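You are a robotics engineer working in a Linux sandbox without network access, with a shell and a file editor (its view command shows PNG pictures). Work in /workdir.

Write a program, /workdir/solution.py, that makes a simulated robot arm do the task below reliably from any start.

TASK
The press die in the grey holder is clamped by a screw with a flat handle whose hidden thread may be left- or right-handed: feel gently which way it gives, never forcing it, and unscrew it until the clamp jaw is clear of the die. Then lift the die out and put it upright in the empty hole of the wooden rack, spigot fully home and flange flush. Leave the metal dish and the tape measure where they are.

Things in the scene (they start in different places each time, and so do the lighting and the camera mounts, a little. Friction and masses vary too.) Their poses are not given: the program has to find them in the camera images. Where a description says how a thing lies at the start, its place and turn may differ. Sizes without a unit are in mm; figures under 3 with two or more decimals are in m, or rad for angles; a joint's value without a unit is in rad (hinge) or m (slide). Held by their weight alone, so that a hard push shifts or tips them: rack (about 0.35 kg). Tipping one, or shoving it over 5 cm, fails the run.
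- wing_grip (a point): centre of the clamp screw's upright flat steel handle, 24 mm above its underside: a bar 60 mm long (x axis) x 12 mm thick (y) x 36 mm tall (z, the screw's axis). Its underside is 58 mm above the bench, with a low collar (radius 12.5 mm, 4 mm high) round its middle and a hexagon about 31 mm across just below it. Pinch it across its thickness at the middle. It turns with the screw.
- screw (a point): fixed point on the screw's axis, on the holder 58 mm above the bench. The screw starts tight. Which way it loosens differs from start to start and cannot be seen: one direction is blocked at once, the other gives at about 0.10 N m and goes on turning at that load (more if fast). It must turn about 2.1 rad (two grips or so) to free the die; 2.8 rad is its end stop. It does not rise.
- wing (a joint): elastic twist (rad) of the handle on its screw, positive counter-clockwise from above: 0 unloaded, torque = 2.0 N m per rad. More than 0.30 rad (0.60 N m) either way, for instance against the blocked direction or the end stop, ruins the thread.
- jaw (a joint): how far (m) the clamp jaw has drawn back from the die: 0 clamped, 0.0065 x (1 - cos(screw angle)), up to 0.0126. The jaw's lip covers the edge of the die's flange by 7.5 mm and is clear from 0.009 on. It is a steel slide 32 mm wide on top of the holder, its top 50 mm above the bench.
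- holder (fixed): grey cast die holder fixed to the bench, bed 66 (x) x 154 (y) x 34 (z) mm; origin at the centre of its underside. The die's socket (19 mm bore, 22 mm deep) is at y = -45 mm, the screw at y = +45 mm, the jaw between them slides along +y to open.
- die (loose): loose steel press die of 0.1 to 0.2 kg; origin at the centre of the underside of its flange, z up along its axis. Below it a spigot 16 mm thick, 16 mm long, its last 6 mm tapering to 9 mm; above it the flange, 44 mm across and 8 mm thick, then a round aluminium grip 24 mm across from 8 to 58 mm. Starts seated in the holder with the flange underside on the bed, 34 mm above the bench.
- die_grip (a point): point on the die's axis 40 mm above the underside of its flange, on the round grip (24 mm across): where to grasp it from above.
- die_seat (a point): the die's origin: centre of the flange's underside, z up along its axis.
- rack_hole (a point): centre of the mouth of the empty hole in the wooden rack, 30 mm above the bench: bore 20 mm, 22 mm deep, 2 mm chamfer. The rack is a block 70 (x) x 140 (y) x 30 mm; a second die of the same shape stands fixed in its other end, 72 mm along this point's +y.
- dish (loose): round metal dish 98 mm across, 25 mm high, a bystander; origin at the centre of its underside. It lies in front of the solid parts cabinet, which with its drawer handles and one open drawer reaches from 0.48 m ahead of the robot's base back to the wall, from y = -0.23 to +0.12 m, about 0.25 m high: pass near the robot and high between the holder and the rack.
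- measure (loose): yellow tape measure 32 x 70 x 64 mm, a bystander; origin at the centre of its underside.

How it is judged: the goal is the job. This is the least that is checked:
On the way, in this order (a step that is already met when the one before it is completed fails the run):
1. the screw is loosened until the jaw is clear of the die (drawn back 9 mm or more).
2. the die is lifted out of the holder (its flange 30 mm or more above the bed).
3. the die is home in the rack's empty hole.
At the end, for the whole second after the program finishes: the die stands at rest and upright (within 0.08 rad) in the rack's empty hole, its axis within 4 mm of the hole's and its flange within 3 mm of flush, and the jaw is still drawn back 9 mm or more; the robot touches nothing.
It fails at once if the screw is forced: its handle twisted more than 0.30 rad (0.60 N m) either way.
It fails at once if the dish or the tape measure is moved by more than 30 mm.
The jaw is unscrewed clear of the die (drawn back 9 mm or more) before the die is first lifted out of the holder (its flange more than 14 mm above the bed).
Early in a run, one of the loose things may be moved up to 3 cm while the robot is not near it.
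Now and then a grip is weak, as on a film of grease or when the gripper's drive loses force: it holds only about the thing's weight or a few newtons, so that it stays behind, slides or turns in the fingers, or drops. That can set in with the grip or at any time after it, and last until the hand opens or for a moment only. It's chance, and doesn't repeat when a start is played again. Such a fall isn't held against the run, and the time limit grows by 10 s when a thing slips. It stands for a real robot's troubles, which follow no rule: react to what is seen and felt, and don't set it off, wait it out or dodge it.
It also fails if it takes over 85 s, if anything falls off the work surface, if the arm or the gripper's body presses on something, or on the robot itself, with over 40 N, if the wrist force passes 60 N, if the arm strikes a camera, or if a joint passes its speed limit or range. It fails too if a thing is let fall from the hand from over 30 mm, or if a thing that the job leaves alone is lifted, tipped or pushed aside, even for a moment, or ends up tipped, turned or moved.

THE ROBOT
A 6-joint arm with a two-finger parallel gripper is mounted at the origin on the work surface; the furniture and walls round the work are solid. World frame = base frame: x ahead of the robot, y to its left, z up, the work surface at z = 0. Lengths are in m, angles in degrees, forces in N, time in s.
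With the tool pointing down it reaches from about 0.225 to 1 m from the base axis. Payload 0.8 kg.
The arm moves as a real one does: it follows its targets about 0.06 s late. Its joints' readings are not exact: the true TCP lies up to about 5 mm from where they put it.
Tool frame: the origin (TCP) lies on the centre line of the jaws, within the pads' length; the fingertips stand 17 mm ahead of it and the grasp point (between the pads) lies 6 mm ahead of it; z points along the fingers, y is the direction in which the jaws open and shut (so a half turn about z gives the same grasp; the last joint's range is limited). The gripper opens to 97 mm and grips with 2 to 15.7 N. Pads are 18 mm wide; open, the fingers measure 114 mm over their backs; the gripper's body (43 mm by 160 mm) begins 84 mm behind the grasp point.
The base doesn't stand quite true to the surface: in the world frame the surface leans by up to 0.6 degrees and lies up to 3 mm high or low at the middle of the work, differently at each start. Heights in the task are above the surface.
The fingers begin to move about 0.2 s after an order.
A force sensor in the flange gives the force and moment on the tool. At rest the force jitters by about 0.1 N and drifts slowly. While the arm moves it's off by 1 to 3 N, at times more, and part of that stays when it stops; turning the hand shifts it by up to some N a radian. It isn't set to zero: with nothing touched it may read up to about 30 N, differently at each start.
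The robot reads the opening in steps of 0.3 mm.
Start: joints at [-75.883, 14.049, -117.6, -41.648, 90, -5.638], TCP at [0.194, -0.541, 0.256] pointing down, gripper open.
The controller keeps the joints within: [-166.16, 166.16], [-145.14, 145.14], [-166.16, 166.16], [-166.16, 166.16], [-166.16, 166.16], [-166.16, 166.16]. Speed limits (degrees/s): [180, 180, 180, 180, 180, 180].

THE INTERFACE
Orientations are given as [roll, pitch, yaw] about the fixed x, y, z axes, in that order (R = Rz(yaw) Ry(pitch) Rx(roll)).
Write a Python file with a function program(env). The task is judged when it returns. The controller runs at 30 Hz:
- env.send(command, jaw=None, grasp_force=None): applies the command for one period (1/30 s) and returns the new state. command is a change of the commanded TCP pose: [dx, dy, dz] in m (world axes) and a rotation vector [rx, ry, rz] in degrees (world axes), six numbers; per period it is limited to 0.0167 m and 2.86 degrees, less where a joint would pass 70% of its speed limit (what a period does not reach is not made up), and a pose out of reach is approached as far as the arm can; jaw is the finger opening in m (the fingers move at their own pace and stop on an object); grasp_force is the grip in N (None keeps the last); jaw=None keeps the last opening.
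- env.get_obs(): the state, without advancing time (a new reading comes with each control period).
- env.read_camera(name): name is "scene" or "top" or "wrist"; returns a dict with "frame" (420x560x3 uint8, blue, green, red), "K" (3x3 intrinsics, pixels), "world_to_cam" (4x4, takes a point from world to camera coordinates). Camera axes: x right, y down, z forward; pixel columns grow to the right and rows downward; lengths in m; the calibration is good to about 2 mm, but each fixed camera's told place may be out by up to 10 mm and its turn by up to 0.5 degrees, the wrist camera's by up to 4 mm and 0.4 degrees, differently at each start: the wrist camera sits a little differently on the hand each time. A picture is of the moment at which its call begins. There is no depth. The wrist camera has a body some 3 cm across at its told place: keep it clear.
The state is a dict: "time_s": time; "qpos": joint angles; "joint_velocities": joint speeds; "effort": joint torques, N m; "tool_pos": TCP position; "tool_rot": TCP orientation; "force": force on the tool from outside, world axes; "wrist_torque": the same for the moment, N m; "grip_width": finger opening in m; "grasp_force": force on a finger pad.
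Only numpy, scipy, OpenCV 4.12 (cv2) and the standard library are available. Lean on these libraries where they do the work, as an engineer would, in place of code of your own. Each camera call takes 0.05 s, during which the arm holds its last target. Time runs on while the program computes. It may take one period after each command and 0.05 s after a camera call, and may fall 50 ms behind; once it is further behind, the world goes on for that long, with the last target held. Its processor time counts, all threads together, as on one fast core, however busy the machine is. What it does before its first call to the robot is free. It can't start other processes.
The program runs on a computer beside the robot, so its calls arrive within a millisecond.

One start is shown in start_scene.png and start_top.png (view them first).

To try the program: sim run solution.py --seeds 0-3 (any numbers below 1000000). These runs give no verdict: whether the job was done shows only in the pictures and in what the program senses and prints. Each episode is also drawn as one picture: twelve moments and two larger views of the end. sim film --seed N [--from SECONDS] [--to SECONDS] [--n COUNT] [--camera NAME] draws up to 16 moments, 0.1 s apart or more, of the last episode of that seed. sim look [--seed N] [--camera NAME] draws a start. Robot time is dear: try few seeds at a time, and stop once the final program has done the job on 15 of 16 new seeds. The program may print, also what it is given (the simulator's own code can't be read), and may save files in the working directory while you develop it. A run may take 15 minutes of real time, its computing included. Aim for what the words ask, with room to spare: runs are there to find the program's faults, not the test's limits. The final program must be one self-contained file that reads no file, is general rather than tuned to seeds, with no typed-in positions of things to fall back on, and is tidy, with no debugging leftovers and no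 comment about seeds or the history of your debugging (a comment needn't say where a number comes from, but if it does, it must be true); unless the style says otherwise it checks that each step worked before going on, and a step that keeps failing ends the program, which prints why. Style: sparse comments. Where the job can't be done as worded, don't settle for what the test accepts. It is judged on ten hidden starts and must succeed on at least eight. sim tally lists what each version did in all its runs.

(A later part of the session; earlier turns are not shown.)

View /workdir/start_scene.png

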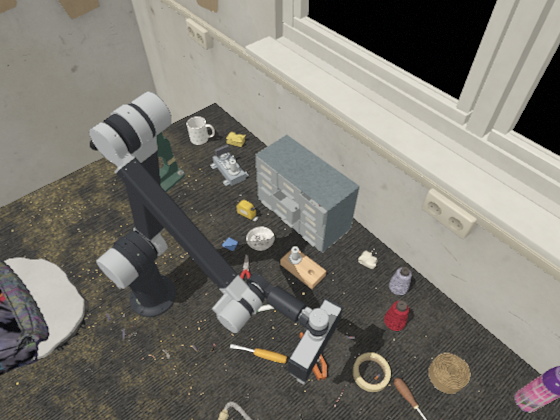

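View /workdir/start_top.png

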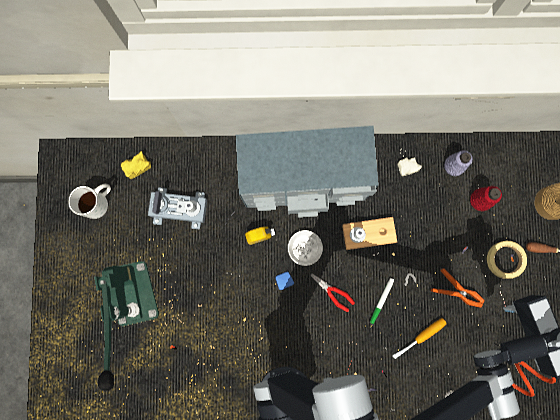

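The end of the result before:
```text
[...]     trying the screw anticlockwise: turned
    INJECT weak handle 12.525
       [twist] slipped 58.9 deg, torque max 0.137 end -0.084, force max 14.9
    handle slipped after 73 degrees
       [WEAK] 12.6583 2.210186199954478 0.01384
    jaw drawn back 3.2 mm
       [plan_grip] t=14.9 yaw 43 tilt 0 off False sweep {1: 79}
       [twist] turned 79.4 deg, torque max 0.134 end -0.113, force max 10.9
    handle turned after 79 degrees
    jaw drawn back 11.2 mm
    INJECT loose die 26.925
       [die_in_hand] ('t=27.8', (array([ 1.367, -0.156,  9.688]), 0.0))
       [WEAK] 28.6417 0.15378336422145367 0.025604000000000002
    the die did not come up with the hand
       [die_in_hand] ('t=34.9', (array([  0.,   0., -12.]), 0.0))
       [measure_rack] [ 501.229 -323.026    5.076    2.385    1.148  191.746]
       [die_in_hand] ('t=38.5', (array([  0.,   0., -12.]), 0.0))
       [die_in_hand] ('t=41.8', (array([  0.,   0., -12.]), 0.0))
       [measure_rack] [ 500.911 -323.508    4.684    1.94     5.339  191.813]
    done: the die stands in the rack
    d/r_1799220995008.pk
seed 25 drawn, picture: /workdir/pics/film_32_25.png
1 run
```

```bash
cd /workdir; sim tally | tail -7; awk 'length>120{print FILENAME": "FNR": "length}' solution.py; python3 -m pyflakes solution.py 2>&1 | head; sed -n '/^class Arm/,$p' solution.py
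```

View /workdir/pics/film_31_24.png

```text
version 6, p2.py: 1 runs, on seeds 10; peak wrist force 1 N, highest fall 0 mm, largest shift of a thing to be left alone 0 mm
version 7, dev.py: 4 runs, on seeds 10,12-14; peak wrist force 22 N, highest fall 0 mm, largest shift of a thing to be left alone 0 mm
version 8, dev.py: 4 runs, on seeds 13-14,142,144; peak wrist force 32 N, highest fall 0 mm, largest shift of a thing to be left alone 0 mm
version 9, devi.py: 3 runs, on seeds 20-22; peak wrist force 31 N, highest fall 14 mm, largest shift of a thing to be left alone 0 mm
version 10, devi.py: 3 runs, on seeds 20,23-24; peak wrist force 32 N, highest fall 13 mm, largest shift of a thing to be left alone 0 mm
version 11, devj.py: 1 runs, on seeds 25; peak wrist force 14 N, highest fall 0 mm, largest shift of a thing to be left alone 0 mm
The program as it stands hasn't run.
solution.py: 792: 122
class Arm:
    """Positions are those of `point`, fixed in the hand: normally the grasp point between the pads."""

    def __init__(self, env):
        self.env = env
        self.state = env.get_obs()
        self.point = PADS
        self.target, self.turn = self.pos, self.rot
        self.yaw, self.tilt = self.state["tool_rot"][2] * DEG, 0.0
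        self.unloaded = []

    @property
    def rot(self):
        return Rot.from_euler("xyz", self.state["tool_rot"], degrees=True)

    @property
    def pos(self):
        return self.state["tool_pos"] + self.rot.apply(self.point)

    @property
    def wrench(self):
        return np.r_[self.state["force"], self.state["wrist_torque"]]

    @property
    def width(self):
        return self.state["grip_width"]

    def steer_by(self, point):
        self.target = self.target + self.turn.apply(point - self.point)
        self.point = point

    def look(self, name="wrist"):
        return Picture(self.env.read_camera(name))

    def step(self, target=None, yaw=None, tilt=None, **gripper):
        target = self.target if target is None else np.array(target)
        self.yaw = self.yaw if yaw is None else yaw
        self.tilt = self.tilt if tilt is None else tilt
        turn = orientation(self.yaw, self.tilt)
        shift = target - turn.apply(self.point) - self.target + self.turn.apply(self.point)
        self.state = self.env.send(np.r_[shift, (turn * self.turn.inv()).as_rotvec(degrees=True)], **gripper)
        self.target, self.turn = target, turn
        if target[2] > 0.14 and self.state["grasp_force"] < 0.5:
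            self.unloaded.append((self.rot.as_matrix(), self.wrench))

    def learn_bias(self):
        """From the readings in free air: a function that gives the sensor's bias at the hand's orientation."""
        turns, readings = (np.array(column) for column in zip(*self.unloaded))
        inputs = np.concatenate([turns, np.broadcast_to(np.eye(3), turns.shape)], 2).reshape(-1, 6)
        force = ridge(inputs, readings[:, :3].ravel(), [0.3] * 3 + [0] * 3)
        torque = ridge(np.c_[turns.reshape(-1, 9), np.ones(len(turns))], readings[:, 3:], [0.02] * 9 + [0])
        return lambda: np.r_[self.rot.apply(force[:3]), self.rot.as_matrix().ravel() @ torque[:9]]

    def rest(self, seconds, **gripper):
        """Hold still; gives the mean wrench of the later half of the pause."""
        readings = []
        for _ in range(round(seconds / DT)):
            self.step(**gripper)
            readings.append(self.wrench)
        return np.mean(readings[len(readings) // 2:], 0)

    def move(self, target, yaw=None, tilt=None, via=(), speed=0.4, spin=80 * DEG, stop=None, **gripper):
        """Smooth move, straight or bent towards the points `via`; gives False if `stop` cut it short."""
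        start, angles = self.target, np.array([self.yaw, self.tilt])
        swing = np.array([self.yaw if yaw is None else yaw, self.tilt if tilt is None else tilt]) - angles
        path = BPoly(np.array([start, *via, target])[:, None], [0, 1])(np.linspace(0, 1, 100))
        run = np.r_[0, np.cumsum(np.linalg.norm(np.diff(path, axis=0), axis=1) + 1e-9)]
        seconds = max(1.5 * run[-1] / speed, 1.5 * np.linalg.norm(swing) / spin, np.sqrt(5 * run[-1]), 0.2)
        for u in np.linspace(0, 1, int(seconds / DT) + 2)[1:]:
            u = u * u * (3 - 2 * u)
            self.step([np.interp(u * run[-1], run, axis) for axis in path.T], *(angles + u * swing), **gripper)
            if stop and stop():
                return False
        return True

    def rise(self, height=HIGH, **options):
        return self.target[2] > height - 0.01 or self.move(np.r_[self.target[:2], height], **options)

    def travel(self, target, yaw, tilt=0.0, **options):
        """Rise and go over to a high point, passing near the base if the cabinet is in between."""
        crossing = self.target[1] * target[1] < 0 and abs(self.target[1] - target[1]) > 0.3
        via = PASS[::int(np.sign(target[1]))] if crossing else ()
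        return (self.rise(HIGH + 0.04 * abs(self.tilt), **options)
                and self.move(target, yaw, tilt, via, **options))

    def settle(self):
        """Take out the servo's standing error, and whatever the controller left out of earlier commands."""
        self.rest(0.25)
        target = self.target
        if np.linalg.norm(target - self.pos) > 0.004 or (self.turn * self.rot.inv()).magnitude() > DEG:
            self.target, self.turn = self.pos, self.rot
            self.move(target, speed=0.05)
            self.rest(0.2)
        self.step(target + np.clip(0.6 * (target - self.pos), -0.001, 0.001))

    def advance(self, target, speed, limit):
        """Go straight until something pushes back; gives False if that happened before the target."""
        back = (self.target - target) / np.linalg.norm(self.target - target)
        zero = self.rest(0.13)[:3]
        return self.move(target, speed=speed, stop=lambda: (self.wrench[:3] - zero) @ back > limit)


class Job:
    def __init__(self, env):
        self.arm = Arm(env)
        self.park = (self.arm.target, self.arm.yaw)
        self.camera_offset = self.arm.rot.inv().apply(self.arm.look().eye - self.arm.pos)
        self.mount = np.zeros(6)
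        self.senses = [1, -1]
        self.overview = self.arm.look("top")
        self.holder = self.spot(self.overview, "holder", BED, greyness)
        self.rack = self.spot(self.overview, "rack", RACK, woodness)

    def spot(self, top, name, size, colour):
        pose, contrast = find_block([top], np.zeros(6), size, colour, (0.46, 0), (0.18, 0.55), 0.004,
                                    np.arange(-90, 90, 5) * DEG, 0.03)
        if contrast < 0.3:
            raise Failure(f"the {name} is not in the top camera's picture")
        return pose

    def close_in(self, pictures, pose, size, colour, reach, swing):
        return find_block(pictures, self.mount, size, colour, pose[:2], reach, 0.0015,
                          pose[5] + np.arange(-swing, swing + 1, 1.5) * DEG, 0.006)[0]

    def view(self, point, yaw):
        """Picture from above a point."""
        stand = point - orientation(yaw).apply(self.camera_offset - [0.03, 0, 0])
        self.arm.travel(np.r_[stand[:2], HIGH], yaw)
        self.arm.rest(0.2)
        return self.arm.look()

    def room(self, point, yaws, tilt, offset=np.zeros(3)):
        """Clearance of the hand, camera and wrist for each yaw; negative if the wrist can't take that pose."""
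        yaws = np.atleast_1d(yaws)
        turns = orientation(yaws, tilt).as_matrix()
        point = point - turns @ offset
        wrist = point - 0.2 * turns[..., 2]
        base = np.arctan2(wrist[:, 1], wrist[:, 0]) - np.arcsin(0.056 / np.hypot(*wrist.T[:2]).clip(0.06))
        sideways = np.c_[-np.sin(base), np.cos(base), 0 * base]
        link = np.cross(turns[..., 2], sideways)
        link /= np.linalg.norm(link, axis=1, keepdims=True)
        last_joint = np.arctan2(-(link * turns[..., 1]).sum(1), (link * turns[..., 0]).sum(1))
        fourth = wrist - 0.148 * link
        hand = point[:, None] + np.vstack([HAND_BODY, self.camera_offset]) @ turns.transpose(0, 2, 1)
        arm = np.stack([wrist, (wrist + fourth) / 2, fourth, fourth - 0.08 * sideways], 1)
        points, radii = np.concatenate([hand, arm], 1), np.r_[np.zeros(len(HAND_BODY)), 0.018, [0.03] * 4]
        parts = [[place(pose, [0, y, 0]) + corner for corner in ([-0.04, -0.04, 0], [0.04, 0.04, 0.09])]
                 for pose, y in product((self.holder, self.rack), (-0.04, 0.04))]
        gap = np.min([np.linalg.norm(points - np.clip(points, low, high), axis=2)
                      for low, high in chain(KEEP_OUT, parts)], 0)
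        usable = (abs(last_joint) < 150 * DEG) & (abs(base - yaws) < 170 * DEG)
        return np.where(usable, (gap - radii).min(1), -1)

    def upright_yaw(self, point):
        yaws = np.arange(-120, 121, 10) * DEG
        return yaws[np.argmax(np.minimum(self.room(point, yaws, 0), 0.03) - 0.005 * abs(yaws))]

    def reach_in(self, grip, opening):
        """Lower the open fingers round a point; gives False if they met something."""
        arm = self.arm
        arm.move(grip + 0.035 * UP, speed=0.2, jaw=opening)
        if not arm.advance(grip, 0.08, 8):
            arm.move(grip + 0.035 * UP)
            return False
        arm.settle()
        return True

    # The clamp

    def measure_holder(self):
        """Three pictures with only the hand turned give the holder's pose and the wrist camera's mount."""
        sigma = np.r_[POSE_SIGMA, 0.002]
        for _ in range(3):
            yaw = wrap(self.holder[5], np.pi)
            stand = np.r_[self.holder[:2] - 0.058 * np.array([np.cos(yaw), np.sin(yaw)]), HIGH - 0.005]
            pictures = []
            for swing in (-55, -10, 35):
                self.arm.travel(stand, yaw + swing * DEG)
                self.arm.rest(0.25)
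                pictures.append(self.arm.look())
            self.holder = self.close_in(pictures, self.holder, BED, greyness, 0.04, 12)
            for flip in (0, np.pi):
                sightings = []
                for picture in pictures:
                    x = np.r_[self.close_in([picture], self.holder, BED, greyness, 0.006, 0), 0]
                    x[5] += flip
                    usable = clean_edges(picture, x, BED, holder_outline(x), (WING_GRIP, (0.033, 0.01, 0.013)))
                    x, edges = trace(picture, 0, self.mount, holder_outline, x, sigma, usable)
                    sightings.append((picture, edges))
                mount, x, scatter = adjust(sightings, holder_outline, x, sigma)
                found = np.array([edges[2] for _, edges in sightings])
                if scatter < 0.45 and found.mean(1).min() > 0.35 and found[:, -32:].mean() > 0.6:
                    self.mount, self.holder = mount, x[:6]
                    return pictures[-1]
        raise Failure("the holder could not be measured")

    def read_clamp(self, picture):
        """The jaw's travel and the handle's direction, or None if they don't show well."""
        travels = np.repeat(np.arange(-0.002, 0.014, 0.0002), 3)
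        outlines = [placed(self.holder, jaw_outline(travel) + [(k % 3 - 1) * 0.0005, 0, 0])
                    for k, travel in enumerate(travels)]
        k, jaw_strength = best_outline(picture, self.mount, outlines)
        centre = place(self.holder, WING_GRIP)
        outlines = np.array([handle_outline(centre, angle * DEG, picture.eye) for angle in range(180)])
        shifts = product((-0.0006, 0, 0.0006), (-0.0006, 0, 0.0006), (0,))
        j, handle_strength = best_outline(picture, self.mount, np.concatenate([outlines + s for s in shifts]))
        return (travels[k], j % 180 * DEG) if jaw_strength > 0.4 and handle_strength > 0.3 else None

    def inspect_clamp(self, *pictures):
        square = wrap(self.holder[5], np.pi)
        swing = np.clip(self.arm.yaw - square, -40 * DEG, 40 * DEG)
        fresh = (self.view(place(self.holder, [0, 0.03, 0]), square + s) for s in (swing, -20 * DEG, 20 * DEG))
        for picture in chain(pictures, fresh):
            if reading := self.read_clamp(picture):
                return reading
        raise Failure("the jaw and the handle could not be made out")

    def plan_grip(self, grip, angle, left):
        """A grip on the handle (yaw, tilt, screw's offset from the pads) and its turn in each likely sense.

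        The hand leans, and then moves off the handle's middle, only where an upright one has no room.
        """
        yaws = angle + np.arange(-450, 271, 2) * DEG
        ways = [(0, 0)] + [(side * tilt * DEG, side * slide) for side in (1, -1)
                           for tilt, slide in ((15, 0), (25, 0), (25, 0.015), (35, 0.015), (45, 0.015))]
        options = []
        for tilt, slide in ways:
            offset = slide * np.array([np.cos(tilt), 0, np.sin(tilt)])
            room = self.room(grip, yaws, tilt, offset)
            for (margin, risk), k in product(((0.012, 0), (0.006, 0.6), (0.003, 2)), range(45, len(yaws), 90)):
                sweeps = {s: min(left, (np.argmin(room[k::s] > margin) - 1) * 2 * DEG) for s in self.senses}
                sweeps = {s: sweep for s, sweep in sweeps.items() if sweep >= min(left, PROBE)}
                if sweeps:
                    gain = sum(sweep + 60 * DEG for sweep in sweeps.values()) / len(self.senses)
                    merit = gain - risk - 0.8 * abs(tilt) - 10 * abs(slide) - 0.15 * abs(yaws[k] - self.arm.yaw)
                    ample = not risk and len(sweeps) == len(self.senses) and sum(sweeps.values()) >= min(left, 1.0)
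                    options.append((ample, merit, yaws[k], tilt, offset, sweeps))
            if tilt == 0 and any(option[0] for option in options):
                return max(options, key=lambda option: option[:2])[2:]
        if not options:
            raise Failure("there is no room for the hand to turn the screw")
        return max(options, key=lambda option: option[1])[2:]

    def comply(self, load, yaw=None):
        """One period of giving way to the force on the hand."""
        force = load()[:3]
        self.arm.step(self.arm.target + np.clip(1.2e-5 * (force - np.clip(force, -1.5, 1.5)), -2e-4, 2e-4), yaw)

    def twist(self, end, spin, limit, load):
        """Turn the held handle until the end, until the torque reaches `limit` or until the grip gives."""
        arm = self.arm
        start, sense = arm.yaw, np.sign(end - arm.yaw)
        torques, speed = [0.0, 0.0], 0.0
        while (left := abs(end - arm.yaw)) > 1e-6:
            speed = min(speed + 60 * DEG * DT, spin, np.sqrt(2 * 90 * DEG * left))
            self.comply(load, arm.yaw + sense * min(speed * DT, left))
            torques.append(-sense * load()[3])
            if abs(arm.width - 0.012) > 0.0012 or np.linalg.norm(load()[:3]) > 38:
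                return "slipped"
            if np.mean(torques[-3:]) > limit + 0.04 * abs(arm.yaw - start):
                return "blocked"
        return "turned"

    def feel_thread(self, senses, load):
        """Try a small, slow turn in each sense; gives the one in which the screw gives, or 0."""
        arm, start = self.arm, self.arm.yaw
        for sense in senses:
            result = self.twist(start + sense * PROBE, 12 * DEG, 0.19, load)
            print(f"trying the screw {'anticlockwise' if sense > 0 else 'clockwise'}: {result}")
            if result == "turned":
                self.senses = [sense]
                return sense
            arm.move(arm.target, start, spin=30 * DEG)
            if result == "slipped":
                break
            self.senses = [-sense] if len(self.senses) == 2 else [1, -1]
        return 0

    def turn_screw(self, angle, turned):
        """One grip on the handle; gives True if it seemed to turn."""
        arm = self.arm
        grip = place(self.holder, WING_GRIP)
        start, tilt, offset, sweeps = self.plan_grip(grip, angle, max(SCREW_TURN - turned, 3 * DEG))
        above = np.r_[grip[:2], HIGH + 0.04 * abs(tilt)]
        arm.steer_by(PADS + offset)
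        if tilt:
            # Going through the turn in free air teaches the sensor's bias at this tilt.
            swing = max((sense * sweep for sense, sweep in sweeps.items()), key=abs)
            if abs(swing) < 40 * DEG:
                swing = np.sign(np.arctan2(grip[1], grip[0]) - start) * 40 * DEG
            arm.move(above + 0.01 * UP, start + swing, tilt)
        arm.move(above, start, tilt, jaw=0.04)
        bias = arm.learn_bias()
        if not self.reach_in(grip, 0.04):
            print("the hand met something above the handle")
            return False
        zero = arm.rest(0.2) - bias()

        def load():
            """Force, and torque on the screw, taken about the hand's axis so that side forces have no lever."""
            wrench = arm.wrench - bias() - zero
            moment = wrench[3:] - np.cross(arm.rot.apply(offset), wrench[:3])
            return np.r_[wrench[:3], -moment @ arm.rot.apply(UP) / np.cos(tilt)]

        arm.rest(0.4, jaw=0, grasp_force=GRIP_FORCE)
        for _ in range(9):
            self.comply(load)
        sense = self.senses[0] if turned else self.feel_thread(sweeps, load)
        if sense:
            result = self.twist(start + sense * sweeps[sense], 45 * DEG, 0.26, load)
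            print(f"handle {result} after {(arm.yaw - start) / DEG:.0f} degrees")
            arm.move(arm.target, arm.yaw - sense * (8 if result == "blocked" else 2) * DEG)
        arm.rest(0.45, jaw=0.04)
        return sense != 0

    def unscrew(self):
        clamped, tight = _, angle = self.inspect_clamp(self.measure_holder())
        turned = 0
        for _ in range(6):
            gave = self.turn_screw(angle, turned)
            self.arm.steer_by(PADS)
            travel, angle = self.inspect_clamp()
            print(f"jaw drawn back {1000 * (travel - clamped):.1f} mm")
            if travel - clamped > JAW_CLEAR:
                return
            if gave:
                turned = wrap(self.senses[0] * (angle - tight) - 80 * DEG, np.pi) + 80 * DEG
                if turned < 5 * DEG:
                    self.senses, turned = [1, -1], 0
        raise Failure("the jaw would not come clear of the die")

    # The die

    def empty_handed(self):
        return abs(self.arm.width - 0.024) > 0.004

    def stands_in(self, picture, hole):
        """Whether the dot on the die's top is where it is when the die is seated in the hole."""
        shifts = np.mgrid[-10:11, -10:11, 0:1].reshape(3, -1, 1, 1).transpose(1, 2, 3, 0) * 0.00025
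        return best_outline(picture, self.mount, shifts + dark_dot(hole + DIE_TOP * UP, DIE_DOT))[1] > 0.55

    def die_in_hand(self, picture):
        """The held die's top, in the hand's frame, and its tilt about the jaw axis; None if it isn't seen."""
        turn, tcp = self.arm.rot.as_matrix(), self.arm.state["tool_pos"]

        def outline_of(top, tilt=0.0):
            return held_outline(top, tilt) @ turn.T + tcp

        eye = PADS + self.camera_offset
        points = HELD_TOP + np.mgrid[-24:45, -4:5, 0:1].reshape(3, -1).T * 0.0005
        tops = np.concatenate([eye + (points - eye) * scale for scale in (0.94, 1, 1.06, 1.12, 1.18)])
        k, strength = best_outline(picture, self.mount, (tops @ turn.T)[:, None, None] + outline_of(np.zeros(3))[:16])
        if strength < 0.55:
            return None
        top, _ = trace(picture, 0, self.mount, lambda x: outline_of(x)[:16], tops[k], np.full(3, 0.01), True)
        tilts = np.arange(-25, 25, 0.25) * DEG
        k, strength = best_outline(picture, self.mount, [outline_of(top, tilt)[16:] for tilt in tilts])
        tilt = tilts[k] if strength > 0.5 else 0.0
        unmoved = np.linalg.norm(top - HELD_TOP) < 0.004 and abs(tilt) < 4.5 * DEG
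        return (HELD_TOP, 0.0) if unmoved else (top, tilt)

    def grasp(self):
        self.arm.rest(0.65, jaw=0, grasp_force=GRIP_FORCE)
        return not self.empty_handed()

    def release(self):
        self.arm.rest(0.5, jaw=0.045)

    def lift_from(self, socket):
        """Take the die out of the holder; if it slips it is left in the socket."""
        arm = self.arm
        grip = socket + DIE_GRIP * UP
        arm.travel(np.r_[grip[:2], HIGH], self.upright_yaw(grip))
        if self.reach_in(grip, 0.045) and self.grasp():
            lifted = arm.advance(grip + 0.022 * UP, 0.06, 20)
            arm.rest(0.1)
            top, _ = self.die_in_hand(arm.look()) or (HELD_TOP, 0.0)
            if lifted and not self.empty_handed() and np.linalg.norm(top - HELD_TOP) < 0.008:
                return True
            if not self.empty_handed():
                arm.advance(grip, 0.03, 5)
        print("the die did not come up with the hand")
        self.release()
        return False

    def rack_stand(self):
        return np.r_[place(self.rack, RACK_HOLE)[:2] - [0.03, 0], HIGH + 0.01]

    def measure_rack(self):
        """Locate the rack from just short of its empty hole; gives the picture."""
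        for side in (0, 0.02, -0.02):
            stand = self.rack_stand() + [0, side, 0]
            if np.linalg.norm(stand - self.arm.target) > 0.005:
                self.arm.travel(stand, 0)
            self.arm.rest(0.2)
            picture = self.arm.look()
            self.rack = self.close_in([picture], self.rack, RACK, woodness, 0.06, 15)
            for flip in (0, np.pi):
                pose = self.rack + [0, 0, 0, 0, 0, flip]
                usable = clean_edges(picture, pose, RACK, rack_outline(pose), (RACK_DIE + 0.04 * UP, (0.013,) * 3))
                pose, edges = trace(picture, 2, self.mount, rack_outline, pose, POSE_SIGMA, usable)
                if edges[2].mean() > 0.45 and edges[2][-16:].mean() > 0.5:
                    self.rack = pose
                    return picture
        raise Failure("the rack could not be measured")

    def insert(self, hole, top, tilt):
        """Lower the held die into the hole; gives True if it is seen to have gone down."""
        arm = self.arm
        arm.steer_by(top + Rot.from_euler("y", tilt).apply(DIE_TOP * UP))
        arm.move(hole + 0.03 * UP, tilt=-tilt, speed=0.2)
        arm.settle()
        arm.advance(hole - 0.006 * UP, 0.03, 4)
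        arm.rest(0.15)
        top, _ = self.die_in_hand(arm.look()) or (top, tilt)
        height = (arm.pos + arm.rot.apply(top - arm.point) - hole)[2] - DIE_TOP
        arm.steer_by(PADS)
        return height < 0.008

    def deliver(self):
        """Carry the held die to the rack and let go once it is down in the hole, unless it is lost first."""
        arm = self.arm
        if arm.travel(self.rack_stand(), 0, stop=self.empty_handed):
            picture = self.measure_rack()
            hole = place(self.rack, RACK_HOLE)
            held = self.die_in_hand(picture) or (HELD_TOP, 0.0)
            arm.move(np.r_[hole[:2], HIGH], self.upright_yaw(hole + DIE_GRIP * UP))
            for nudge in (0, 0, 0.005, -0.005):
                if self.empty_handed():
                    break
                if self.insert(hole + orientation(arm.yaw).apply([nudge, 0, 0]), *held):
                    self.release()
                    return
                print("the die stopped short of home")
                arm.move(arm.target + 0.02 * UP)
                arm.rest(0.15)
                held = self.die_in_hand(arm.look()) or held
        if not self.empty_handed():
            raise Failure("the die would not go into the rack's hole")
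        print("the die slipped out of the hand")
        self.release()

    def search_bench(self, near):
        """Find the fallen die: roughly as the new grey thing seen from the top, then with the wrist camera."""
        arm = self.arm
        arm.travel(*self.park, speed=0.55)
        top = arm.look("top")
        low, step = near[:2] - 0.3, 0.004
        before, now = (greyness(picture.plan_view(np.zeros(6), 0.025, low, low + 0.6, step))
                       for picture in (self.overview, top))
        large = cv2.morphologyEx(now, cv2.MORPH_OPEN, cv2.getStructuringElement(cv2.MORPH_ELLIPSE, (15, 15)))
        news = np.clip(now - cv2.dilate(np.maximum(before, large), None), 0, 1)
        rack = self.spot(top, "rack", RACK, woodness)
        rack[5] = self.rack[5] + wrap(rack[5] - self.rack[5], np.pi)
        cv2.circle(news, np.int32((place(rack, RACK_DIE)[:2] - low) / step).tolist(), 9, 0, -1)
        _, peak, _, at = cv2.minMaxLoc(cv2.GaussianBlur(news, (0, 0), 3))
        if peak < 0.15:
            raise Failure("the fallen die is not in the top camera's picture")
        spot = np.r_[low + np.multiply(at, step), 0]
        spot[:2] += self.holder[:2] - self.spot(self.overview, "holder", BED, greyness)[:2]
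        pictures = []
        for side in (-0.045, 0.045):
            arm.travel(np.r_[max(spot[0] - 0.03, 0.26), spot[1] + side, HIGH], 0, speed=0.55)
            arm.rest(0.2)
            pictures.append(arm.look())
        on_rack = np.linalg.norm((spot - place(self.rack, RACK_HOLE))[:2]) < 0.035
        die, contrast = fit_fallen_die(pictures, self.mount, spot, self.holder[2] + on_rack * RACK[2])
        if contrast < 0.3:
            raise Failure("the fallen die could not be made out")
        return die

    def plan_pickup(self, die):
        """Hand poses (point, yaw, tilt): the grasp and, if that can't be along the die, a set-down and regrasp."""
        heading, lean = die[3:]
        grip = die[:3] + DIE_GRIP * die_axis(heading, lean)
        propped = np.r_[die[:2], die[2] - rest_height(lean) + rest_height(PROPPED)]
        options = []
        for half_turns in range(-3, 4):
            yaw, side = wrap(heading, 2 * np.pi) + half_turns * np.pi, 1 if half_turns % 2 else -1
            if lean < 50 * DEG and self.room(grip, yaw, side * lean)[0] > 0.004:
                options.append((abs(yaw) - 10, [(grip, yaw, side * lean)]))
            for tilt in np.array([35, 25, 15, 5]) * DEG:
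                if self.room(grip + FINGER_ROOM, yaw, side * tilt)[0] < 0.004:
                    continue
                for swing in np.array([0, 30, -30, 60, -60, 90, -90, 120, -120, 150, -150]) * DEG:
                    regrip = propped + DIE_GRIP * die_axis(heading + swing, PROPPED)
                    poses = [(regrip, yaw + swing, side * t) for t in (tilt - lean + PROPPED, PROPPED)]
                    if all(self.room(*pose)[0] > 0.004 for pose in poses):
                        options.append((0.5 * abs(swing) - 2 * tilt + 0.2 * abs(yaw), [(grip, yaw, side * tilt), *poses]))
                        break
        if not options:
            raise Failure("there is no room for the hand to pick up the fallen die")
        return min(options, key=lambda option: option[0])[1]

    def retrieve(self, near):
        """Pick up the fallen die so that it hangs upright from the upright hand."""
        arm = self.arm
        (grip, yaw, tilt), *regrasp = self.plan_pickup(self.search_bench(near))
        arm.move(np.r_[grip[:2], HIGH + 0.02], yaw, tilt)
        held = self.reach_in(grip + FINGER_ROOM * bool(regrasp), 0.045) and self.grasp()
        if held and regrasp:
            (point, yaw, tilt), (_, _, along) = regrasp
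            arm.steer_by(PADS - arm.turn.inv().apply(FINGER_ROOM))
            arm.move(arm.target + (0.04 if abs(yaw - arm.yaw) < DEG else 0.12) * UP)
            arm.move(np.r_[point[:2], arm.target[2] + 0.01], yaw, tilt)
            arm.move(point + 0.012 * UP)
            arm.advance(point - 0.008 * UP, 0.03, 4)
            self.release()
            arm.steer_by(PADS)
            arm.move(point, tilt=along)
            held = self.grasp()
        if held:
            arm.move(np.r_[arm.target[:2], 0.12])
            arm.move(np.r_[arm.target[:2], HIGH + 0.01], tilt=0)
        else:
            self.release()
        return held

    def move_die(self):
        socket = place(self.holder, SOCKET)
        held = self.lift_from(socket)
        for attempt in range(4):
            if held:
                self.deliver()
            left_at = self.arm.target
            if np.linalg.norm((left_at - self.rack[:3])[:2]) < 0.12:
                if self.stands_in(self.measure_rack(), place(self.rack, RACK_HOLE)):
                    return
            if attempt == 3:
                break
            if np.linalg.norm((left_at - socket)[:2]) < 0.12 and self.stands_in(self.view(socket, 0), socket):
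                held = self.lift_from(socket)
            else:
                held = self.retrieve(left_at)
        raise Failure("the die could not be brought home")


def program(env):
    try:
        job = Job(env)
        job.unscrew()
        job.move_die()
        print("done: the die stands in the rack")
    except Failure as failure:
        print(f"stopped: {failure}")
```

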